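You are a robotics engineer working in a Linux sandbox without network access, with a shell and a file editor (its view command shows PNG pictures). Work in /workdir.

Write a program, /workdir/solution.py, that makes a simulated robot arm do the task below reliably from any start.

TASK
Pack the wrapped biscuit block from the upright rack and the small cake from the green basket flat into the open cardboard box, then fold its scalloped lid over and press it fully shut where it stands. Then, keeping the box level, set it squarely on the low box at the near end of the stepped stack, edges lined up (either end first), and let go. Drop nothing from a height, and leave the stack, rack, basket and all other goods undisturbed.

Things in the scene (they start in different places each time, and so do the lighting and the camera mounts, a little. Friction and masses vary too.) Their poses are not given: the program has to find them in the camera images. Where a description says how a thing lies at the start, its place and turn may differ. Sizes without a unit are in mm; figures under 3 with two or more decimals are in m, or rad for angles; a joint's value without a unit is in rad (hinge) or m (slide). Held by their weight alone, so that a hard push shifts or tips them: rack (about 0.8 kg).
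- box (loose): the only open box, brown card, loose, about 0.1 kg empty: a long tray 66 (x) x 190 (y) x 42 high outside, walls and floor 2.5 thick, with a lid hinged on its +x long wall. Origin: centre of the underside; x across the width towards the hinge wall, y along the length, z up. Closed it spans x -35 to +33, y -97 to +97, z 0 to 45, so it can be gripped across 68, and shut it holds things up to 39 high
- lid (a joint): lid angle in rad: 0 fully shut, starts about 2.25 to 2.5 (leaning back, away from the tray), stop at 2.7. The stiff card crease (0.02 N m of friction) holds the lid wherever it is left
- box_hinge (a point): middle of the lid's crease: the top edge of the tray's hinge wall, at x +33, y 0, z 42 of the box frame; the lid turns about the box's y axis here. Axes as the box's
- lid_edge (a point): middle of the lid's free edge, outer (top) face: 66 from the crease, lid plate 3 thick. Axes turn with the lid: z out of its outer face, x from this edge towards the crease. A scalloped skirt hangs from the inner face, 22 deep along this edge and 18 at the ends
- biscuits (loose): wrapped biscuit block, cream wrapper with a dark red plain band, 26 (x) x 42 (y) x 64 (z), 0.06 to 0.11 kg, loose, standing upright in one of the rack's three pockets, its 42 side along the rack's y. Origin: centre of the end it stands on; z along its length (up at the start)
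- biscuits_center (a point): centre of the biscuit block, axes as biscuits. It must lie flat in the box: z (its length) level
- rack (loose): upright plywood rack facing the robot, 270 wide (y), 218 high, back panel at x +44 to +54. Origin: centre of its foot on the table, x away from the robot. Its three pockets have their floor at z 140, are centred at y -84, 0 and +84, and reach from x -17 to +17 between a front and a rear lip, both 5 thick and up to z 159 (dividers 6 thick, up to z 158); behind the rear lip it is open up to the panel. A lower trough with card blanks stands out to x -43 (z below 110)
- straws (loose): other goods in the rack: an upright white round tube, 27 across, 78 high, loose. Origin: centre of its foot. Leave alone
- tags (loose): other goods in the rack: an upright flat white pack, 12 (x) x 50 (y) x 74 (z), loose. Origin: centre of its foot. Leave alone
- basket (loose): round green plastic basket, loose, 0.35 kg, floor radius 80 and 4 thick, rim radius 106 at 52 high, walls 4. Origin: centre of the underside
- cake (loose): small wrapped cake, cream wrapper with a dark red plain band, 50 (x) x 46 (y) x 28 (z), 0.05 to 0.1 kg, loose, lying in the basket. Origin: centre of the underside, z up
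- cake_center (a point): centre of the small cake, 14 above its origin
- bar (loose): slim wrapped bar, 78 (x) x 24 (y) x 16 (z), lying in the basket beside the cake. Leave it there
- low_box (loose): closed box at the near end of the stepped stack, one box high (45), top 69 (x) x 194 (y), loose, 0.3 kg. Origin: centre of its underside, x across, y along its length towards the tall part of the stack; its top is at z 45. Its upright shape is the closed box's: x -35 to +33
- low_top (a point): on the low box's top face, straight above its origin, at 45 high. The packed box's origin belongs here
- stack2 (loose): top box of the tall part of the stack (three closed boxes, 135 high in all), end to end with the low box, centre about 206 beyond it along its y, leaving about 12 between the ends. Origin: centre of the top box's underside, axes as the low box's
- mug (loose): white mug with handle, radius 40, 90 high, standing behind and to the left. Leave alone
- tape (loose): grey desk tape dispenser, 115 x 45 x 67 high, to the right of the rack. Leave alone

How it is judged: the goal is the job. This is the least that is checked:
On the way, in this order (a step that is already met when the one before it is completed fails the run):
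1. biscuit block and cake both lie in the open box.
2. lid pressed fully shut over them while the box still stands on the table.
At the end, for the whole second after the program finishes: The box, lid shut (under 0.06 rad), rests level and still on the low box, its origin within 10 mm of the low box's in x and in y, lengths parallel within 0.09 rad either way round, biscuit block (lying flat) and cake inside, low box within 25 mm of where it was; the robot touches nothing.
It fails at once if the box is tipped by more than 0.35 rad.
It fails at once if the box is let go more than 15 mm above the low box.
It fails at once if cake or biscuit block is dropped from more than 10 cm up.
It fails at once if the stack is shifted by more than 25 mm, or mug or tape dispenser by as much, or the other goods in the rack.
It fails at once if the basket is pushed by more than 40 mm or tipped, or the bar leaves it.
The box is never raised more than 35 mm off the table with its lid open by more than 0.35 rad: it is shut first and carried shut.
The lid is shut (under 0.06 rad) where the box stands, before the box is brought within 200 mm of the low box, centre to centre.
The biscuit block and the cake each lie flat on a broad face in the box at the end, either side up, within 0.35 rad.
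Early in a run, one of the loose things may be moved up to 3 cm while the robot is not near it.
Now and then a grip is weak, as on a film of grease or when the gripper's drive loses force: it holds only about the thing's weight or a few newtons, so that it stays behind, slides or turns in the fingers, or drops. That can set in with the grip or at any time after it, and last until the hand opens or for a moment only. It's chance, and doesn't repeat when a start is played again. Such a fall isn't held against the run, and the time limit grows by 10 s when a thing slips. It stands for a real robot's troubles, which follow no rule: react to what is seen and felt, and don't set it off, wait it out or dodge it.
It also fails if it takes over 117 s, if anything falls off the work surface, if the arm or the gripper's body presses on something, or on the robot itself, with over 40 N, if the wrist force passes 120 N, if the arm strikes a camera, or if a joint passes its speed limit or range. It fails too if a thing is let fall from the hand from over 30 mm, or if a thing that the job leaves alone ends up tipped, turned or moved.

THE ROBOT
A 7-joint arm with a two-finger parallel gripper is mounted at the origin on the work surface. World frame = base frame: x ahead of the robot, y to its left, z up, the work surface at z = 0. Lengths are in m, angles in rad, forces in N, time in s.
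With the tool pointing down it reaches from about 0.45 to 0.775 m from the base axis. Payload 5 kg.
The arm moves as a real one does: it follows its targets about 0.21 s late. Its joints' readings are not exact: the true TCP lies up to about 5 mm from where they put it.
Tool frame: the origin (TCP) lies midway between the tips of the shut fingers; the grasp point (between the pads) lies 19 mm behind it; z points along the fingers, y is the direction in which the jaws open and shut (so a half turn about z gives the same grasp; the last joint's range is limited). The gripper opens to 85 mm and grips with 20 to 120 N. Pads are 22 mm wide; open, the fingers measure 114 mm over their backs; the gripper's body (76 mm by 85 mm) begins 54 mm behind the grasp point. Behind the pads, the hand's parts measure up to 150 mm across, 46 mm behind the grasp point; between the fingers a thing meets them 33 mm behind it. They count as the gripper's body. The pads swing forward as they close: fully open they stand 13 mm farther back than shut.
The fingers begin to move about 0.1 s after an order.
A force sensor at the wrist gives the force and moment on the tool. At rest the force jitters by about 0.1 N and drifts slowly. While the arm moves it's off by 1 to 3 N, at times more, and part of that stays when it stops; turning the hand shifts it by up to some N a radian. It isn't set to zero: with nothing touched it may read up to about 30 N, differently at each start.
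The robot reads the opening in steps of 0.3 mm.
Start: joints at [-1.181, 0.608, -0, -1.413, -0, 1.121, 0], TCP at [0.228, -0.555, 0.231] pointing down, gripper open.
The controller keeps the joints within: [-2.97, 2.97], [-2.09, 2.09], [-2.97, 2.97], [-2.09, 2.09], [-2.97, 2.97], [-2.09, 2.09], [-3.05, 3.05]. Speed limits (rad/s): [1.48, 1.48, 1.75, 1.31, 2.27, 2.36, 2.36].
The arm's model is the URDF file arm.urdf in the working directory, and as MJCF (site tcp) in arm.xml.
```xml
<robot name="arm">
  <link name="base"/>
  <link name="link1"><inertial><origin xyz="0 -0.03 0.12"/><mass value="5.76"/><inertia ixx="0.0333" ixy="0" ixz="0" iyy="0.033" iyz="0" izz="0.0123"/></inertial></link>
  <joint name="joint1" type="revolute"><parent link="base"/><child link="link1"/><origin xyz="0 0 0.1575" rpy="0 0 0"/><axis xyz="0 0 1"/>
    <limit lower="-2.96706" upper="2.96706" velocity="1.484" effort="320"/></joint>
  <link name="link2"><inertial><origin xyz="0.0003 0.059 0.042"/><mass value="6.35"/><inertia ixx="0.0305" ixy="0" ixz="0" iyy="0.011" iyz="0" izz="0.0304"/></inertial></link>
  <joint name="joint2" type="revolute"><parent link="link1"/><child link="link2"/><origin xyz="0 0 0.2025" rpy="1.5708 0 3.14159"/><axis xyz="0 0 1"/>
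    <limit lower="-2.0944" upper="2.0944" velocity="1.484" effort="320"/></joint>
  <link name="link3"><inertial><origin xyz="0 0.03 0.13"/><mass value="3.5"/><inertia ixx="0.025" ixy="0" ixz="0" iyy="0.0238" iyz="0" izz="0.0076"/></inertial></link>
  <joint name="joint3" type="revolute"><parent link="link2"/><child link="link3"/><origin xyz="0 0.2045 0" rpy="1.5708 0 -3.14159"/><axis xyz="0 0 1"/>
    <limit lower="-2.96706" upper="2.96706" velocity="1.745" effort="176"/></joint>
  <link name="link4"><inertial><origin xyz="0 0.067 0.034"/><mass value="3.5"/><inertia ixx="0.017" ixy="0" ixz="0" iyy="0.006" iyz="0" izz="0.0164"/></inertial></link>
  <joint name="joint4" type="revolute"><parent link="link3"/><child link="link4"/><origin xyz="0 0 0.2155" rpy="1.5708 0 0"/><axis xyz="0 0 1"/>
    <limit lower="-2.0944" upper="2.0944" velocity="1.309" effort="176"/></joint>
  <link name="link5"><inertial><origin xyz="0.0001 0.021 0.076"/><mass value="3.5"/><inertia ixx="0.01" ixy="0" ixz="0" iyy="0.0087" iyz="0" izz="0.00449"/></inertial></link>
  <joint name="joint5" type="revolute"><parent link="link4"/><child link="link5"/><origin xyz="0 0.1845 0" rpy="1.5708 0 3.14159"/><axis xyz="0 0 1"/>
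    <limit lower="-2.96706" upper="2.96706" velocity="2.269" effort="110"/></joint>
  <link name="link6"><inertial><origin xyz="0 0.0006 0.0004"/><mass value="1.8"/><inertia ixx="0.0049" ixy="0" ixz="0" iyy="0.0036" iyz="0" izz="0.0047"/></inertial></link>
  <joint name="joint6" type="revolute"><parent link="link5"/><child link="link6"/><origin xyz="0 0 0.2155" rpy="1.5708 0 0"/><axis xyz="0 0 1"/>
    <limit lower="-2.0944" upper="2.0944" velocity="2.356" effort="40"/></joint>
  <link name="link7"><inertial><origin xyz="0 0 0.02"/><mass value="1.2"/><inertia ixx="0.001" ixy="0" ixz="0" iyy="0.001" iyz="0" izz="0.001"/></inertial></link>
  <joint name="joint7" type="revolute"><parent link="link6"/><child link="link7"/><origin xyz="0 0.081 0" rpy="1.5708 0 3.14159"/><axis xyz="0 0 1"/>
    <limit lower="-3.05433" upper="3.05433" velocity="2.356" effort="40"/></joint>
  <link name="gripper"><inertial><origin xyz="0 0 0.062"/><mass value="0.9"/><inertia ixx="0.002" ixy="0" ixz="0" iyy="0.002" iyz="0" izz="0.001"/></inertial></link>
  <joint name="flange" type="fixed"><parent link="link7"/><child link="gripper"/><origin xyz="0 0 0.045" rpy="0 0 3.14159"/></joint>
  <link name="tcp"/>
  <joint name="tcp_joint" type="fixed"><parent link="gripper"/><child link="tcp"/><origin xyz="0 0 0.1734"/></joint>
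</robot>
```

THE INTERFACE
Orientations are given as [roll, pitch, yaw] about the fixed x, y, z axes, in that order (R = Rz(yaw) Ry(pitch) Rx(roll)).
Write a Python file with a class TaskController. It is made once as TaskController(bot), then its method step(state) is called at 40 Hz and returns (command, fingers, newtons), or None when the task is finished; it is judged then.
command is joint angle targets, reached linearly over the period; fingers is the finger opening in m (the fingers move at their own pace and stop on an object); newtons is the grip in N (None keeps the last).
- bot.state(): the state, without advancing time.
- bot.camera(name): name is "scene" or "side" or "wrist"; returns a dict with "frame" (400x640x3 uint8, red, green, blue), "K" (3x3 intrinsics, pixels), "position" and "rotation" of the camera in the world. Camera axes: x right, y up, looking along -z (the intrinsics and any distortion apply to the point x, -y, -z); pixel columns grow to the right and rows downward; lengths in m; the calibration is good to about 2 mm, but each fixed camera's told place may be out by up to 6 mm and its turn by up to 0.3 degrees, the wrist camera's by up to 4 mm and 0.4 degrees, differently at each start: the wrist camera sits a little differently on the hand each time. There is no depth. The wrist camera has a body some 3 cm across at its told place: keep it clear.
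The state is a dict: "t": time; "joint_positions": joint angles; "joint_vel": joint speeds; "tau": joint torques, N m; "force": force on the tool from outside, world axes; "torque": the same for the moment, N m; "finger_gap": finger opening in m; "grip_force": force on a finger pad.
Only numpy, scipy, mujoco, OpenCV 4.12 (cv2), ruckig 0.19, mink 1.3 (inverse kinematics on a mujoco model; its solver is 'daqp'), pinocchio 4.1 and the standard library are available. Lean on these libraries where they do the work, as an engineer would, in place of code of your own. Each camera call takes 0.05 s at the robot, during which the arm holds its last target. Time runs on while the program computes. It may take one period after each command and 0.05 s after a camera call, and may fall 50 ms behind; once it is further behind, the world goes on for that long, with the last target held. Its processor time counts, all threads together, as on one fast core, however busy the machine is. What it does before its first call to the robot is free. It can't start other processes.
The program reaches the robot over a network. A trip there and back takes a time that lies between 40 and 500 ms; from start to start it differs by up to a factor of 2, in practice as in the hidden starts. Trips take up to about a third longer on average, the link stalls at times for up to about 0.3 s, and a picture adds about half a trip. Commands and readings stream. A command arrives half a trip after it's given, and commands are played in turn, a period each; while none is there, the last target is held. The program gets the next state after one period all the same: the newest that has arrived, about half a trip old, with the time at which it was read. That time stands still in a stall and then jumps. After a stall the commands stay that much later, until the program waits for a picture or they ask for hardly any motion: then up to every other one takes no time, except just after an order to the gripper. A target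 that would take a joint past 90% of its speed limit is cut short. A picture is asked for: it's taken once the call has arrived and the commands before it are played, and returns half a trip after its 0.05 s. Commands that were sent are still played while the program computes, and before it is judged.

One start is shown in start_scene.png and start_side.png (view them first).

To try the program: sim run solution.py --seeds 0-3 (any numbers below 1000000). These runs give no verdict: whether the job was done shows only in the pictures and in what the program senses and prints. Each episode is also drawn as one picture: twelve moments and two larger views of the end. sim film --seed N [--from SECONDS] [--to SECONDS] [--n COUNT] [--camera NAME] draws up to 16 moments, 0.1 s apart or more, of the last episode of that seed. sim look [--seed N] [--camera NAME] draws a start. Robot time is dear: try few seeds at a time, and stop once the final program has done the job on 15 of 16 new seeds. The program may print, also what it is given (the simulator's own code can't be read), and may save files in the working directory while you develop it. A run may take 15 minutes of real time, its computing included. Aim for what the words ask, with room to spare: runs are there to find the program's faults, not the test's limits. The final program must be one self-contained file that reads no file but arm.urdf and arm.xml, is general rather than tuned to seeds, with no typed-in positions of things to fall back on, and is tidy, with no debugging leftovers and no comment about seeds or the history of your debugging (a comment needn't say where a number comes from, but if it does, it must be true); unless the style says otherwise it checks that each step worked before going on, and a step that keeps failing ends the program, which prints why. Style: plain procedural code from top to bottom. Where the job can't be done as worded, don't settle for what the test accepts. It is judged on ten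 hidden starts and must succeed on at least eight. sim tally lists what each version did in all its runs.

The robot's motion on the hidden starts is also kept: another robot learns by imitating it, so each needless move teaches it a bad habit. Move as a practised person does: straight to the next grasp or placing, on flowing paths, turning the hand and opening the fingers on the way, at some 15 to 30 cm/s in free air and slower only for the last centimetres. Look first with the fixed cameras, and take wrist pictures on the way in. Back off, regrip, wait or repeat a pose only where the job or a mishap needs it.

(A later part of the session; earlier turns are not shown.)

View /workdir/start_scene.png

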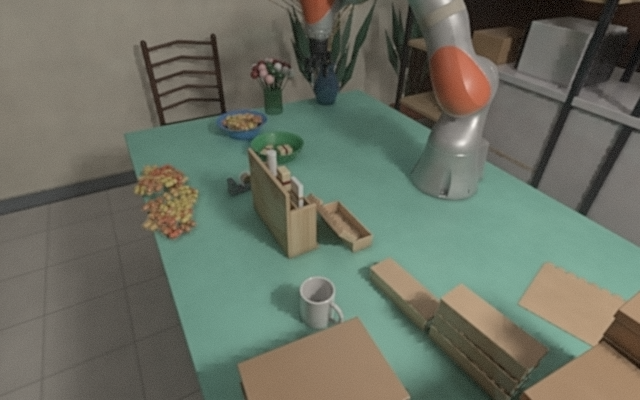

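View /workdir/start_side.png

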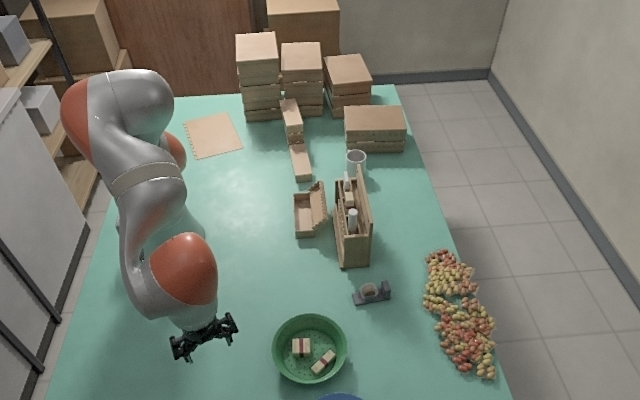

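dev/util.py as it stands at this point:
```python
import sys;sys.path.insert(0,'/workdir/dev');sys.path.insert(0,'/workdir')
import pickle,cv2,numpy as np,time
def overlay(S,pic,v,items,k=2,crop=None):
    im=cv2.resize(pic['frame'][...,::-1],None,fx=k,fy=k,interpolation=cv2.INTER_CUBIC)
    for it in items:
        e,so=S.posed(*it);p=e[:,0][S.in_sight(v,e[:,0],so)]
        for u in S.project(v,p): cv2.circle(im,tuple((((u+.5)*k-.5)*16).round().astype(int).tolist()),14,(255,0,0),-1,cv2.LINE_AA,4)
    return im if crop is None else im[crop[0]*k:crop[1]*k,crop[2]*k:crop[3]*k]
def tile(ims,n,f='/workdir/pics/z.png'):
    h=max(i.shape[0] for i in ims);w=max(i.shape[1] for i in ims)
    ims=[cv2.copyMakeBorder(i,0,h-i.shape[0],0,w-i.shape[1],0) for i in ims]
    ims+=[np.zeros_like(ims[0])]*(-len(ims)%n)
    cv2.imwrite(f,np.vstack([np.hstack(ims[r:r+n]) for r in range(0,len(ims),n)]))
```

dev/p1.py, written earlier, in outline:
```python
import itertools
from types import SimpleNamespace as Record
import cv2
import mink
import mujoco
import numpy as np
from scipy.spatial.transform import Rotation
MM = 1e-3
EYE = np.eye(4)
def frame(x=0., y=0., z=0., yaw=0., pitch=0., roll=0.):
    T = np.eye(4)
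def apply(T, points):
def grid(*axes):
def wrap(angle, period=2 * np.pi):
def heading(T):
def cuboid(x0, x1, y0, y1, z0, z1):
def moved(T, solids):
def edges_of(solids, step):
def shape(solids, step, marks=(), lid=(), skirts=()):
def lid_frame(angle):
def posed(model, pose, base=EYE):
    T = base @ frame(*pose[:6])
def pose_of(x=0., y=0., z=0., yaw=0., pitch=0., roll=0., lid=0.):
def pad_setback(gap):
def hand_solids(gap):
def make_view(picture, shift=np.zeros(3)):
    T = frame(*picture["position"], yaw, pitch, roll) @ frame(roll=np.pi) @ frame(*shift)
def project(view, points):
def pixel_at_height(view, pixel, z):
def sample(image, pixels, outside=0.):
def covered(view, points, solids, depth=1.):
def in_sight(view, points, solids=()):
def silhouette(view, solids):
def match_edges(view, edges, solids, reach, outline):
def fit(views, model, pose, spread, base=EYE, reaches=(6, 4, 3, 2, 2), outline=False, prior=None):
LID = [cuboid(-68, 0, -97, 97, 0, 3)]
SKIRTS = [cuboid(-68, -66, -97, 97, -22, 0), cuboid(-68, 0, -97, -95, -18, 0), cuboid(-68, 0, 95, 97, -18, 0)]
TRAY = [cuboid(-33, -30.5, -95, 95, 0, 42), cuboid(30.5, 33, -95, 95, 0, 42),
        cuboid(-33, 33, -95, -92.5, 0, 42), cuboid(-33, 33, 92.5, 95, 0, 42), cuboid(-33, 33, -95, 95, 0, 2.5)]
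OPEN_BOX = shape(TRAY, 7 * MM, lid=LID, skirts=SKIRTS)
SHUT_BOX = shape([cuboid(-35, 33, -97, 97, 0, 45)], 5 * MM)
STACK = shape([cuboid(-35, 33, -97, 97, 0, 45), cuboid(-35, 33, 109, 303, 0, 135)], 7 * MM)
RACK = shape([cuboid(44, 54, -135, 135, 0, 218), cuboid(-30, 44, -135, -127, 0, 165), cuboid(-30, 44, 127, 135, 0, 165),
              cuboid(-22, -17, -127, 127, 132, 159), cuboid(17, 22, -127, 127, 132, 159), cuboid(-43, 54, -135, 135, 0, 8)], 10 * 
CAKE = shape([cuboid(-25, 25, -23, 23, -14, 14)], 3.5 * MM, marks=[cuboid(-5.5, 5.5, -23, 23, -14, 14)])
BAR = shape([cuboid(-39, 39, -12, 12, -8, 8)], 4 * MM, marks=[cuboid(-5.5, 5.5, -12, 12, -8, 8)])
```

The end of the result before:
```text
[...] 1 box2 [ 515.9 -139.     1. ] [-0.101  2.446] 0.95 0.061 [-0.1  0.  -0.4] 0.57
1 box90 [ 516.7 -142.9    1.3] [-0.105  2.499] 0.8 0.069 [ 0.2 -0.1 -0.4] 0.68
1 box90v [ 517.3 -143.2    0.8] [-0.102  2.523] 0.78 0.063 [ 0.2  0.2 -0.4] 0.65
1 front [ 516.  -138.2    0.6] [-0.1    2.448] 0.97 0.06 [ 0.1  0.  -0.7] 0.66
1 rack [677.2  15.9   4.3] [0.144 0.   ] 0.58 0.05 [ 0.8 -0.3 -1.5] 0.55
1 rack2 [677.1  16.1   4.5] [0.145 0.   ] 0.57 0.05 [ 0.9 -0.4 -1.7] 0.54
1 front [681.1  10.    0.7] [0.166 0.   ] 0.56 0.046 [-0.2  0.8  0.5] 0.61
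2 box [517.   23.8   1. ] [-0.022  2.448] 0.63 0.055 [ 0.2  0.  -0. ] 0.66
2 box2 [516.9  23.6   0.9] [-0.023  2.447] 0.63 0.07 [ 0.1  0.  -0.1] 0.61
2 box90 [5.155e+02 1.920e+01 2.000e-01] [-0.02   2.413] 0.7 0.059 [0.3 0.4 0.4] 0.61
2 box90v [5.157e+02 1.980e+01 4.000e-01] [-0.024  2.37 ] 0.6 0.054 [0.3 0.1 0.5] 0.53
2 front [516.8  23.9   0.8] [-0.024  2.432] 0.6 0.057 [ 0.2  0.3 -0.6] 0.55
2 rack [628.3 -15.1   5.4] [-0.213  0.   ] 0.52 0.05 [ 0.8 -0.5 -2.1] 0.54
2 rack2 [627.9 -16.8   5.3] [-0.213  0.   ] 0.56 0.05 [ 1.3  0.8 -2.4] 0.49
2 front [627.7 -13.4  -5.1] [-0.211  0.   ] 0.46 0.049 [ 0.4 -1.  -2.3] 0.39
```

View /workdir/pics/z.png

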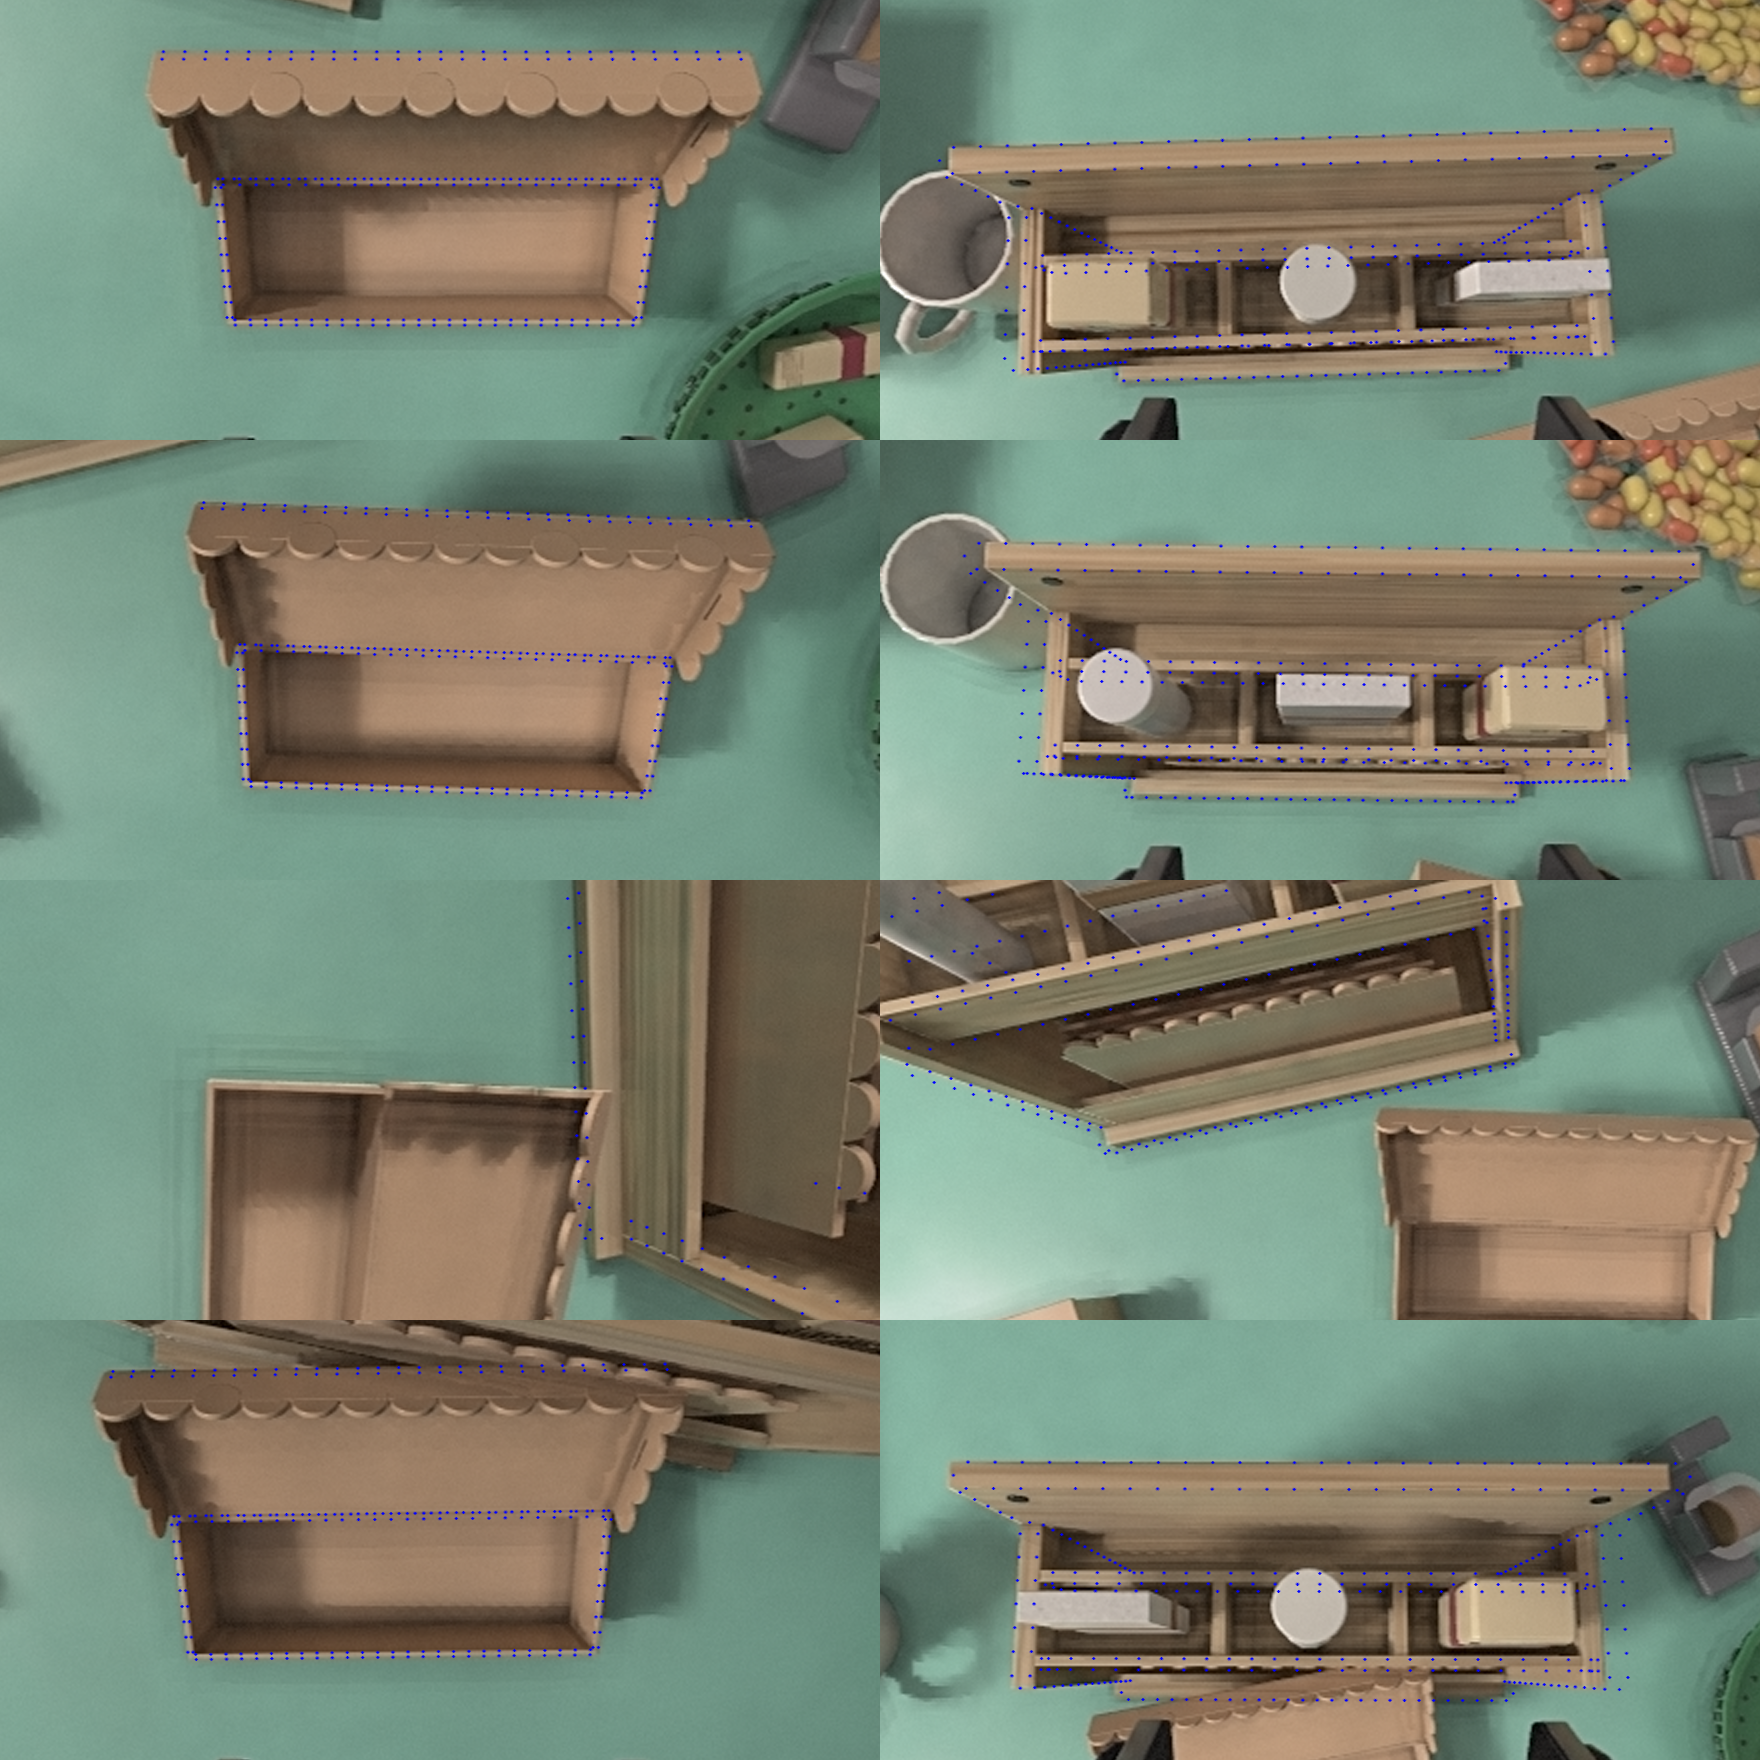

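```bash
cd /workdir; cat > dev/m.py <<'E'
from util import *
import p1 as S
from p1 import *
from scipy.optimize import minimize
m=mujoco.MjModel.from_xml_path('arm.xml');d=mujoco.MjData(m)
def tcp(q):
    d.qpos[:]=q;mujoco.mj_kinematics(m,d);T=np.eye(4);T[:3,:3]=d.site_xmat[0].reshape(3,3);T[:3,3]=d.site_xpos[0];return T
def pads(xt):
    PADS=shape([cuboid(-11,xt,s*42.6,s*50,-13-37,-13) for s in(-1,1)],1.5*MM)
    e=PADS.edges;p=e[:,0]/MM
    keep=((abs(p[:,2]+13)<.01)&((abs(p[:,1])<42.7)|(p[:,0]>xt-.1))&(p[:,0]>-8))|((p[:,0]<-10.9)&(abs(p[:,1])<42.7)&(p[:,2]>-38)&(p[:,2]<-17))
    PADS.edges=e[keep];return PADS
D=[]
for i in range(3):
    P,log,o=pickle.load(open(f'data/t{i}.pkl','rb'));P={p[0]:p for p in P}
    v=make_view(P['wrist'][1]);H=tcp(P['wrist'][2]['joint_positions'])
    po,su=fit([v],pads(9),pose_of(),pose_of(.01,.01,.01),H,(16,12,8,4,2,2));print(po[:3]/MM,su)
    sh=-v.T[:3,:3].T@H[:3,:3]@po[:3]
    V={n:make_view(P[n][1],sh if n not in('side','scene') else np.zeros(3)) for n in P};D.append((V,o,P))
for L in(66,67,68):
  M=shape(TRAY,7*MM,lid=[cuboid(-L,0,-97,97,0,3)],skirts=SKIRTS[1:]+[cuboid(-L,-L+2,-97,97,-22,0)])
  for V,o,P in D:
    b=o['box'][0];r=[fit([V[n]],M,pose_of(b[0],b[1],0,b[2],lid=2.37),pose_of(.02,.02,.004,.1,lid=.2),EYE,(24,16,10,6,4,3,2),True)[0] for n in('box2','box90','box90v','front')]
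    print(L,np.array(r)[:,6].round(3),*[(x[:3]/MM).round(1) for x in r])
def rack(w,wb,xf,xs,h,hb,wp): return shape([cuboid(44,54,-wp,wp,0,218),cuboid(xs,44,-w,w,0,h),cuboid(xf,54,-wb,wb,0,hb)],10*MM)
x=np.array([132,135,-40,-28,165,8,132.])
def ev(x):
    M=rack(*x);tot=0;out=[]
    for V,o,P in D:
        b=o['rack'][0];p=pose_of(b[0],b[1],0,b[2])
        for n in('rack2','front'):
            q,s=fit([V[n]],M,p,pose_of(.02,.02,.002,.1),EYE,(16,8,4,2),True);tot+=s;out.append((q,s))
    return tot,out
best=ev(x)[0]
for st in(3,1.5,1):
  for k in range(7):
    for sg in(-1,1):
      while 1:
        y=x.copy();y[k]+=sg*st;t=ev(y)[0]
        if t>best+.005: best,x=t,y
        else: break
  print(x,best)
out=ev(x)[1]
for q,s in out: print((q[:3]/MM).round(1),q[3].round(3),round(s,2))
M=rack(*x);ims=[]
for i,(V,o,P) in enumerate(D):
    ims+=[overlay(S,P['rack2'][1],V['rack2'],[(M,out[2*i][0])],2,(60,280,100,540)),overlay(S,P['front'][1],V['front'],[(M,out[2*i][0])],2,(0,220,0,440) if i<2 else (0,220,100,540))]
tile(ims,2)
E
python dev/m.py
```

View /workdir/pics/z.png

```text
[ 0.77141651 -1.29500332 -1.34994315] 0.9833333492279053
[-1.46957846 -0.11305141 -1.03897724] 0.9644857048988342
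[-0.36697607 -2.86579887 -0.8480641 ] 0.949999988079071
66 [2.293 2.389 2.479 2.322] [ 5.632e+02 -1.406e+02  5.000e-01] [ 5.638e+02 -1.426e+02  4.000e-01] [ 5.639e+02 -1.421e+02  3.000e-01] [ 5.633e+02 -1.400e+02  3.000e-01]
66 [2.489 2.511 2.384 2.517] [ 5.174e+02 -1.392e+02  1.000e-01] [ 517.1 -141.3    3.4] [ 5.175e+02 -1.418e+02 -3.000e-01] [ 5.178e+02 -1.384e+02  3.000e-01]
66 [2.493 2.41  2.37  2.372] [5.172e+02 2.070e+01 2.000e-01] [518.4  19.2  -0.7] [ 5.186e+02  2.010e+01 -3.000e-01] [5.173e+02 2.100e+01 2.000e-01]
67 [2.278 2.333 2.344 2.298] [ 5.632e+02 -1.406e+02  5.000e-01] [ 5.638e+02 -1.426e+02  2.000e-01] [ 5.639e+02 -1.421e+02  4.000e-01] [ 5.633e+02 -1.400e+02  3.000e-01]
67 [2.466 2.515 2.528 2.48 ] [ 517.4 -139.2    0. ] [ 517.  -141.6    1.5] [ 517.6 -141.8    1.4] [ 5.178e+02 -1.384e+02  2.000e-01]
67 [2.468 2.418 2.37  2.428] [5.172e+02 2.070e+01 2.000e-01] [518.4  19.2  -0.7] [ 5.186e+02  2.010e+01 -3.000e-01] [5.173e+02 2.100e+01 3.000e-01]
68 [2.262 2.281 2.283 2.271] [ 5.632e+02 -1.406e+02  5.000e-01] [ 5.637e+02 -1.426e+02  3.000e-01] [ 5.639e+02 -1.422e+02  3.000e-01] [ 5.633e+02 -1.401e+02  3.000e-01]
68 [2.445 2.497 2.523 2.447] [ 517.4 -139.2    0. ] [ 516.9 -141.7    0. ] [ 5.175e+02 -1.418e+02 -3.000e-01] [ 5.177e+02 -1.384e+02  1.000e-01]
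68 [2.445 2.412 2.37  2.431] [5.172e+02 2.070e+01 3.000e-01] [518.4  19.2  -0.7] [ 5.186e+02  2.010e+01 -3.000e-01] [5.173e+02 2.100e+01 3.000e-01]
[132. 135. -43. -31. 162.   5. 135.] 3.5497362911701202
[133.5 135.  -43.  -32.5 162.    5.  135. ] 3.9564993381500244
[134.5 134.  -43.  -33.5 161.    5.  135. ] 4.06322056055069
[7.003e+02 5.170e+01 3.000e-01] -0.025 0.76
[703.7  49.7   0. ] -0.025 0.59
[ 6.816e+02  1.150e+01 -4.000e-01] 0.143 0.75
[6.841e+02 1.010e+01 5.000e-01] 0.148 0.86
[ 6.309e+02 -1.520e+01 -6.000e-01] -0.213 0.6
[631.2 -17.   -1.1] -0.212 0.51
```

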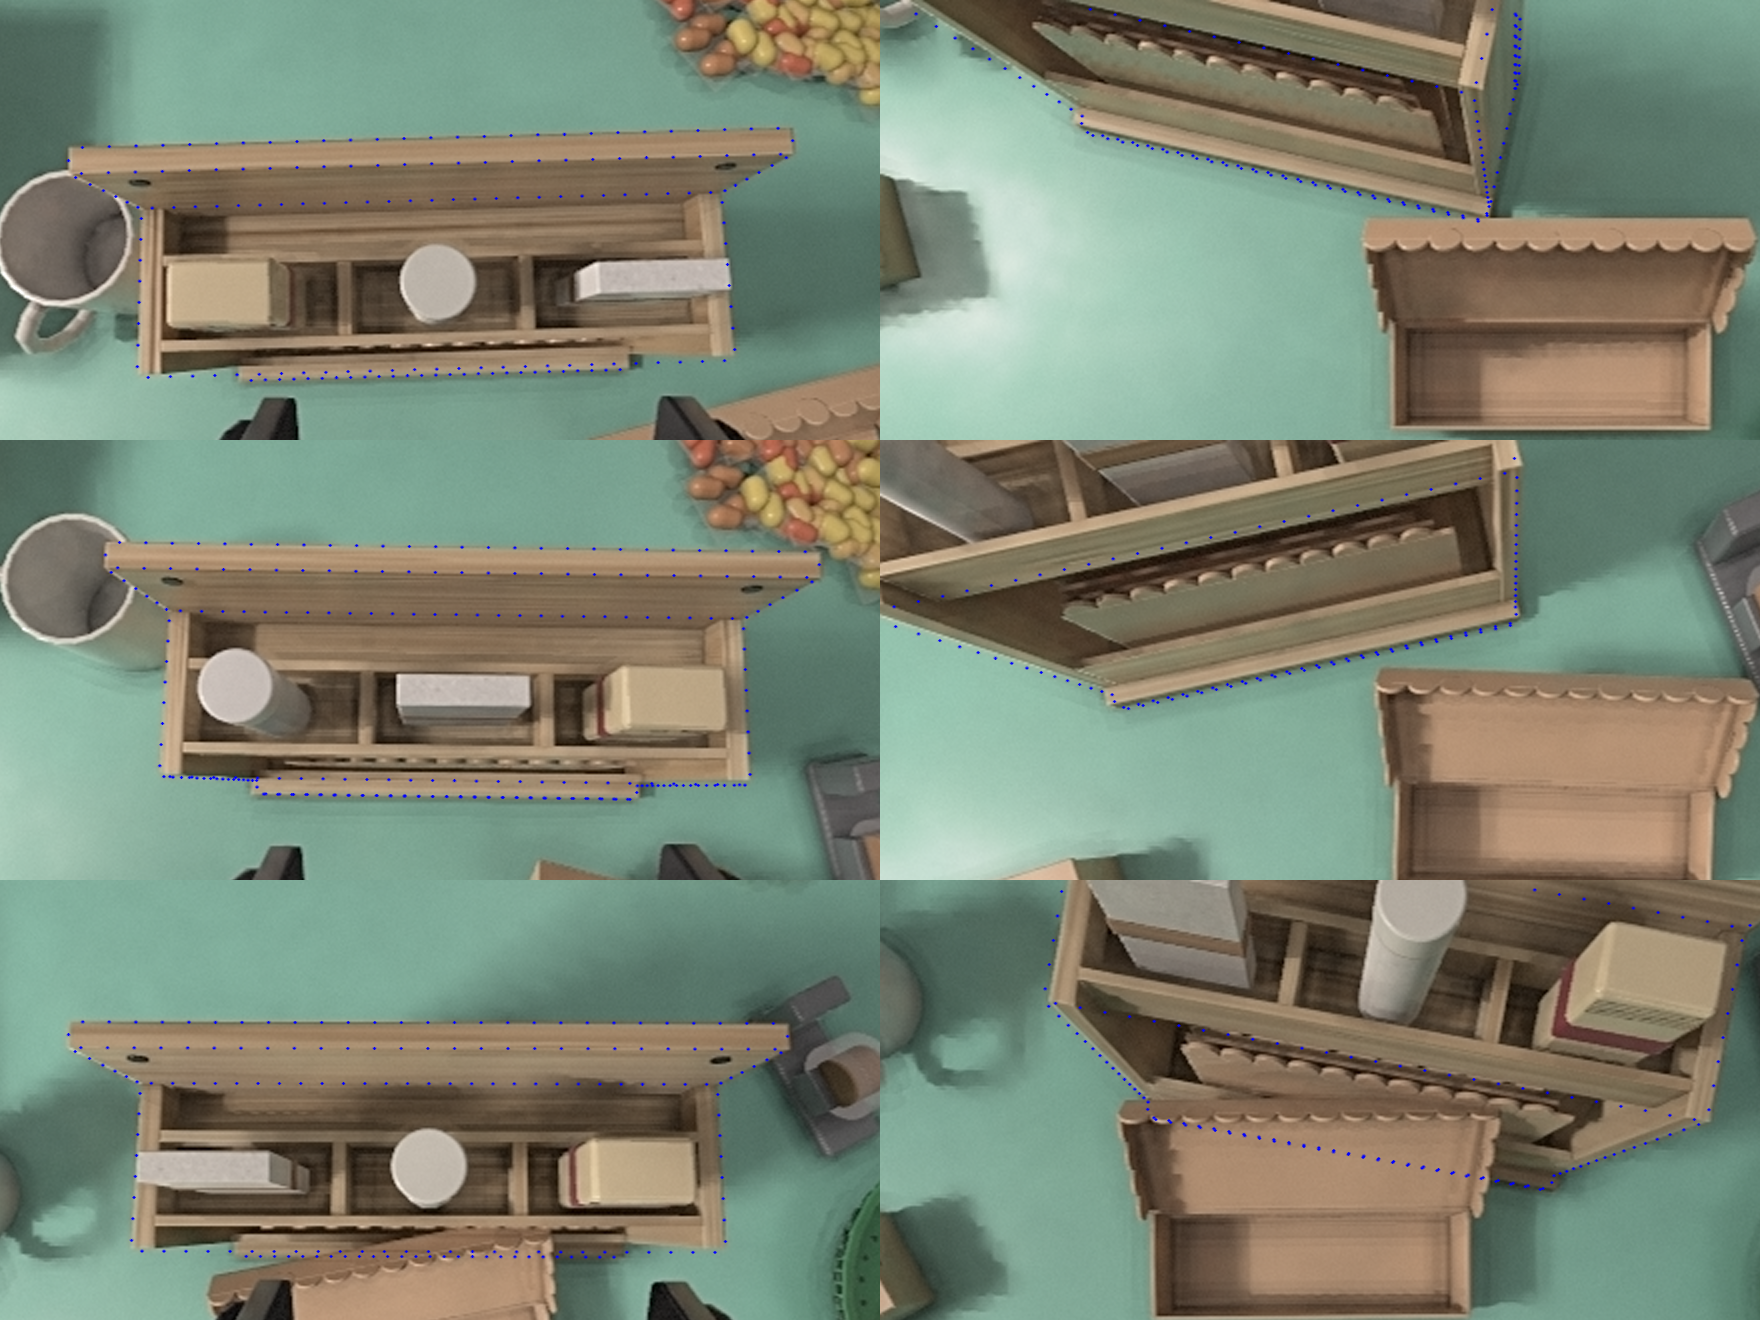

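```bash
cd /workdir; cat > dev/m.py <<'E'
from util import *
from p1 import *
m=mujoco.MjModel.from_xml_path('arm.xml');d=mujoco.MjData(m)
def tcp(q):
    d.qpos[:]=q;mujoco.mj_kinematics(m,d);return d.site_xpos[0].copy()
P,log,o=pickle.load(open(f'data/t1.pkl','rb'))
for k,(st,r) in enumerate(log[:190]):
    if k%3==0 and k>40: print(k,round(st['t'],3),(tcp(r[0])/MM).round(1),((tcp(st['joint_positions'])-tcp(r[0]))/MM).round(1),st['force'].round(1))
g=[(round(st['t'],2),round(st['finger_gap']*1e3,1),r[1]) for st,r in log[:-1]]
i=next(i for i,x in enumerate(g) if x[2]==0);print(g[i:i+50:2])
for i in range(12):
    s=pickle.load(open(f'data/s{i}.pkl','rb'));v=make_view(s['scene'])
    G=grid(np.arange(.35,.9,.005),np.arange(0,.55,.005),[.045])
    w=cv2.blur(((v.colour<.13)&(v.features[...,0]>4.5)).astype(np.float32),(25,35));sc=sample(w,project(v,G)[None])[0]
    print(i,G[sc.argmax()],sc.max().round(2))
E
python dev/m.py
```

```text
42 2.117 [ 419.9 -480.2  160.8] [-93.8 -37.3  34.6] [ 1.9  5.6 -8.9]
45 2.192 [ 436.1 -473.9  154.8] [-93.9 -37.4  34.6] [ 1.8  6.  -9.9]
48 2.258 [ 452.3 -467.6  148.9] [-95.8 -38.1  35.4] [ 3.   6.4 -8.9]
51 2.325 [ 468.5 -461.3  142.9] [-97.6 -38.8  36. ] [ 2.6  6.8 -9.3]
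54 2.417 [ 483.8 -455.4  137.3] [-93.  -37.1  34.4] [ 2.6  6.1 -9.8]
57 2.492 [ 495.5 -450.8  133. ] [-88.5 -35.3  32.7] [  1.3   5.9 -10.4]
60 2.567 [ 501.7 -448.4  130.7] [-78.6 -31.5  29.1] [ 2.3  5.5 -9.3]
63 2.633 [ 503.6 -447.7  130. ] [-66.  -26.5  24.5] [ 2.2  5.6 -9.8]
66 2.717 [ 503.7 -447.6  130. ] [-48.2 -19.6  18. ] [  2.9   7.4 -11.1]
69 3.158 [ 503.7 -447.6  130. ] [-1.7 -0.7  0.6] [  2.2   5.7 -10.3]
72 3.225 [ 503.7 -447.6  130. ] [-0.9 -0.4  0.3] [ 2.3  5.4 -9.9]
75 3.308 [ 503.7 -447.6  130. ] [-0.4 -0.2  0.1] [  2.2   5.6 -10. ]
78 3.358 [ 503.7 -447.6  130. ] [-0.3 -0.1  0.1] [ 2.   5.6 -9.8]
81 3.45 [ 503.7 -447.6  130. ] [-0.1 -0.   0. ] [ 1.9  5.7 -9.7]
84 3.525 [ 503.7 -447.6  130. ] [-0.1 -0.   0. ] [ 2.   5.8 -9.9]
87 3.608 [ 503.7 -447.6  130. ] [-0. -0.  0.] [ 1.8  5.8 -9.8]
90 4.05 [ 503.7 -447.2  130.1] [-0.  -0.5 -0.1] [ 1.9  5.7 -9.9]
93 4.108 [ 503.8 -443.7  130.5] [-0.1 -3.9 -0.5] [ 1.9  5.9 -9.7]
96 4.2 [ 503.9 -434.6  131.6] [ -0.3 -13.   -1.6] [ 1.8  5.8 -9.7]
99 4.267 [ 504.2 -419.7  133.5] [ -0.5 -27.9  -3.5] [ 1.9  5.8 -9.7]
102 4.342 [ 504.6 -401.8  135.7] [ -0.9 -45.7  -5.7] [ 1.9  5.4 -9.9]
105 4.417 [ 504.9 -383.5  137.9] [ -1.3 -63.2  -7.8] [ 1.6  5.2 -9.9]
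108 4.492 [ 505.3 -365.2  140.2] [ -1.6 -78.7  -9.8] [  2.    4.7 -10.1]
111 4.575 [ 505.7 -346.9  142.5] [ -1.8 -89.4 -11.1] [  1.9   4.3 -10.4]
114 4.65 [ 506.  -328.6  144.7] [ -1.7 -96.4 -11.9] [  2.5   4.4 -10.3]
117 4.7 [ 506.4 -310.2  147. ] [  -1.7 -105.4  -13. ] [ 1.6  3.9 -9.6]
120 4.792 [ 506.7 -291.9  149.2] [  -1.4 -104.2  -12.8] [  1.6   5.  -10.3]
123 4.867 [ 507.1 -273.6  151.5] [  -1.3 -105.3  -12.9] [ 2.3  4.8 -9.6]
126 4.933 [ 507.4 -255.3  153.8] [  -1.2 -107.8  -13.2] [ 2.7  6.5 -9.4]
129 5.017 [ 507.8 -237.   156. ] [  -1.1 -106.   -13. ] [  2.5   4.7 -10.1]
132 5.092 [ 508.2 -218.6  158.3] [  -1.1 -106.2  -13. ] [  1.3   6.1 -10.9]
135 5.167 [ 508.5 -200.3  160.6] [  -1.1 -106.9  -13.1] [  0.9   3.7 -11. ]
138 5.25 [ 508.9 -182.   162.8] [  -1.1 -105.5  -12.9] [ 1.6  3.6 -9.3]
141 5.325 [ 509.2 -163.7  165.1] [  -1.1 -105.8  -12.9] [  1.4   5.4 -10.9]
144 5.392 [ 509.6 -146.5  167.2] [  -1.2 -106.9  -13.1] [  1.    6.2 -10.6]
147 5.475 [ 509.8 -133.3  168.9] [ -1.  -99.9 -12.2] [ 1.3  5.3 -9.5]
150 5.55 [ 510.  -126.2  169.7] [ -0.8 -88.7 -10.9] [ 1.4  5.8 -8.4]
153 5.617 [ 510.  -124.1  170. ] [ -0.5 -74.5  -9.1] [ 0.9  5.9 -9.5]
156 5.7 [ 510. -124.  170.] [ -0.1 -54.5  -6.6] [ 1.5  5.2 -9.1]
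159 5.758 [ 510. -124.  170.] [  0.1 -41.   -5. ] [ 1.6  5.2 -9.3]
162 6.217 [ 510. -124.  170.] [ 0.  -0.9 -0.1] [ 1.3  5.  -9.7]
165 6.292 [ 510. -124.  170.] [ 0.  -0.5 -0.1] [ 1.2  5.  -9.8]
168 6.358 [ 510. -124.  170.] [ 0.  -0.2 -0. ] [  1.4   5.3 -10. ]
171 6.433 [ 510. -124.  170.] [ 0.  -0.1 -0. ] [ 1.3  5.2 -9.9]
174 6.508 [ 510. -124.  170.] [ 0.  -0.1 -0. ] [ 1.2  5.2 -9.8]
177 6.583 [ 510. -124.  170.] [ 0. -0. -0.] [ 1.5  5.3 -9.8]
180 6.658 [ 510. -124.  170.] [-0. -0. -0.] [ 1.4  5.3 -9.7]
183 7.083 [ 510.7 -123.3  170.6] [-0.7 -0.7 -0.6] [  1.6   5.2 -10. ]
186 7.167 [ 513.7 -120.1  173.4] [-3.7 -3.9 -3.4] [ 1.4  5.3 -9.8]
189 7.233 [ 520.4 -113.1  179.5] [-10.4 -10.9  -9.5] [ 1.5  5.3 -9.8]
[(12.69, 68.1, 0), (13.09, 68.1, 0), (13.15, 68.1, 0), (13.2, 68.1, 0), (13.24, 68.1, 0), (13.28, 68.1, 0), (13.35, 67.4, 0), (13.4, 60.9, 0), (13.44, 55.0, 0), (13.49, 47.5, 0), (13.54, 39.9, 0), (13.6, 31.0, 0), (13.64, 24.8, 0), (13.69, 17.2, 0), (13.75, 8.6, 0), (13.79, 2.1, 0), (13.85, 0.0, 0), (13.89, 0.0, 0), (13.95, 0.0, 0), (13.97, 0.0, 0), (14.04, 0.0, 0), (14.1, 0.0, 0), (14.13, 0.0, 0), (14.19, 0.0, 0), (14.25, 0.0, 0)]
0 [0.7   0.275 0.045] 0.96
1 [0.715 0.23  0.045] 0.97
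2 [0.71  0.275 0.045] 1.0
3 [0.825 0.155 0.045] 0.99
4 [0.74  0.26  0.045] 1.0
5 [0.745 0.26  0.045] 1.0
6 [0.695 0.255 0.045] 0.93
7 [0.685 0.27  0.045] 0.99
8 [0.685 0.295 0.045] 1.0
9 [0.67  0.26  0.045] 1.0
10 [0.725 0.265 0.045] 1.0
11 [0.71  0.29  0.045] 1.0
```

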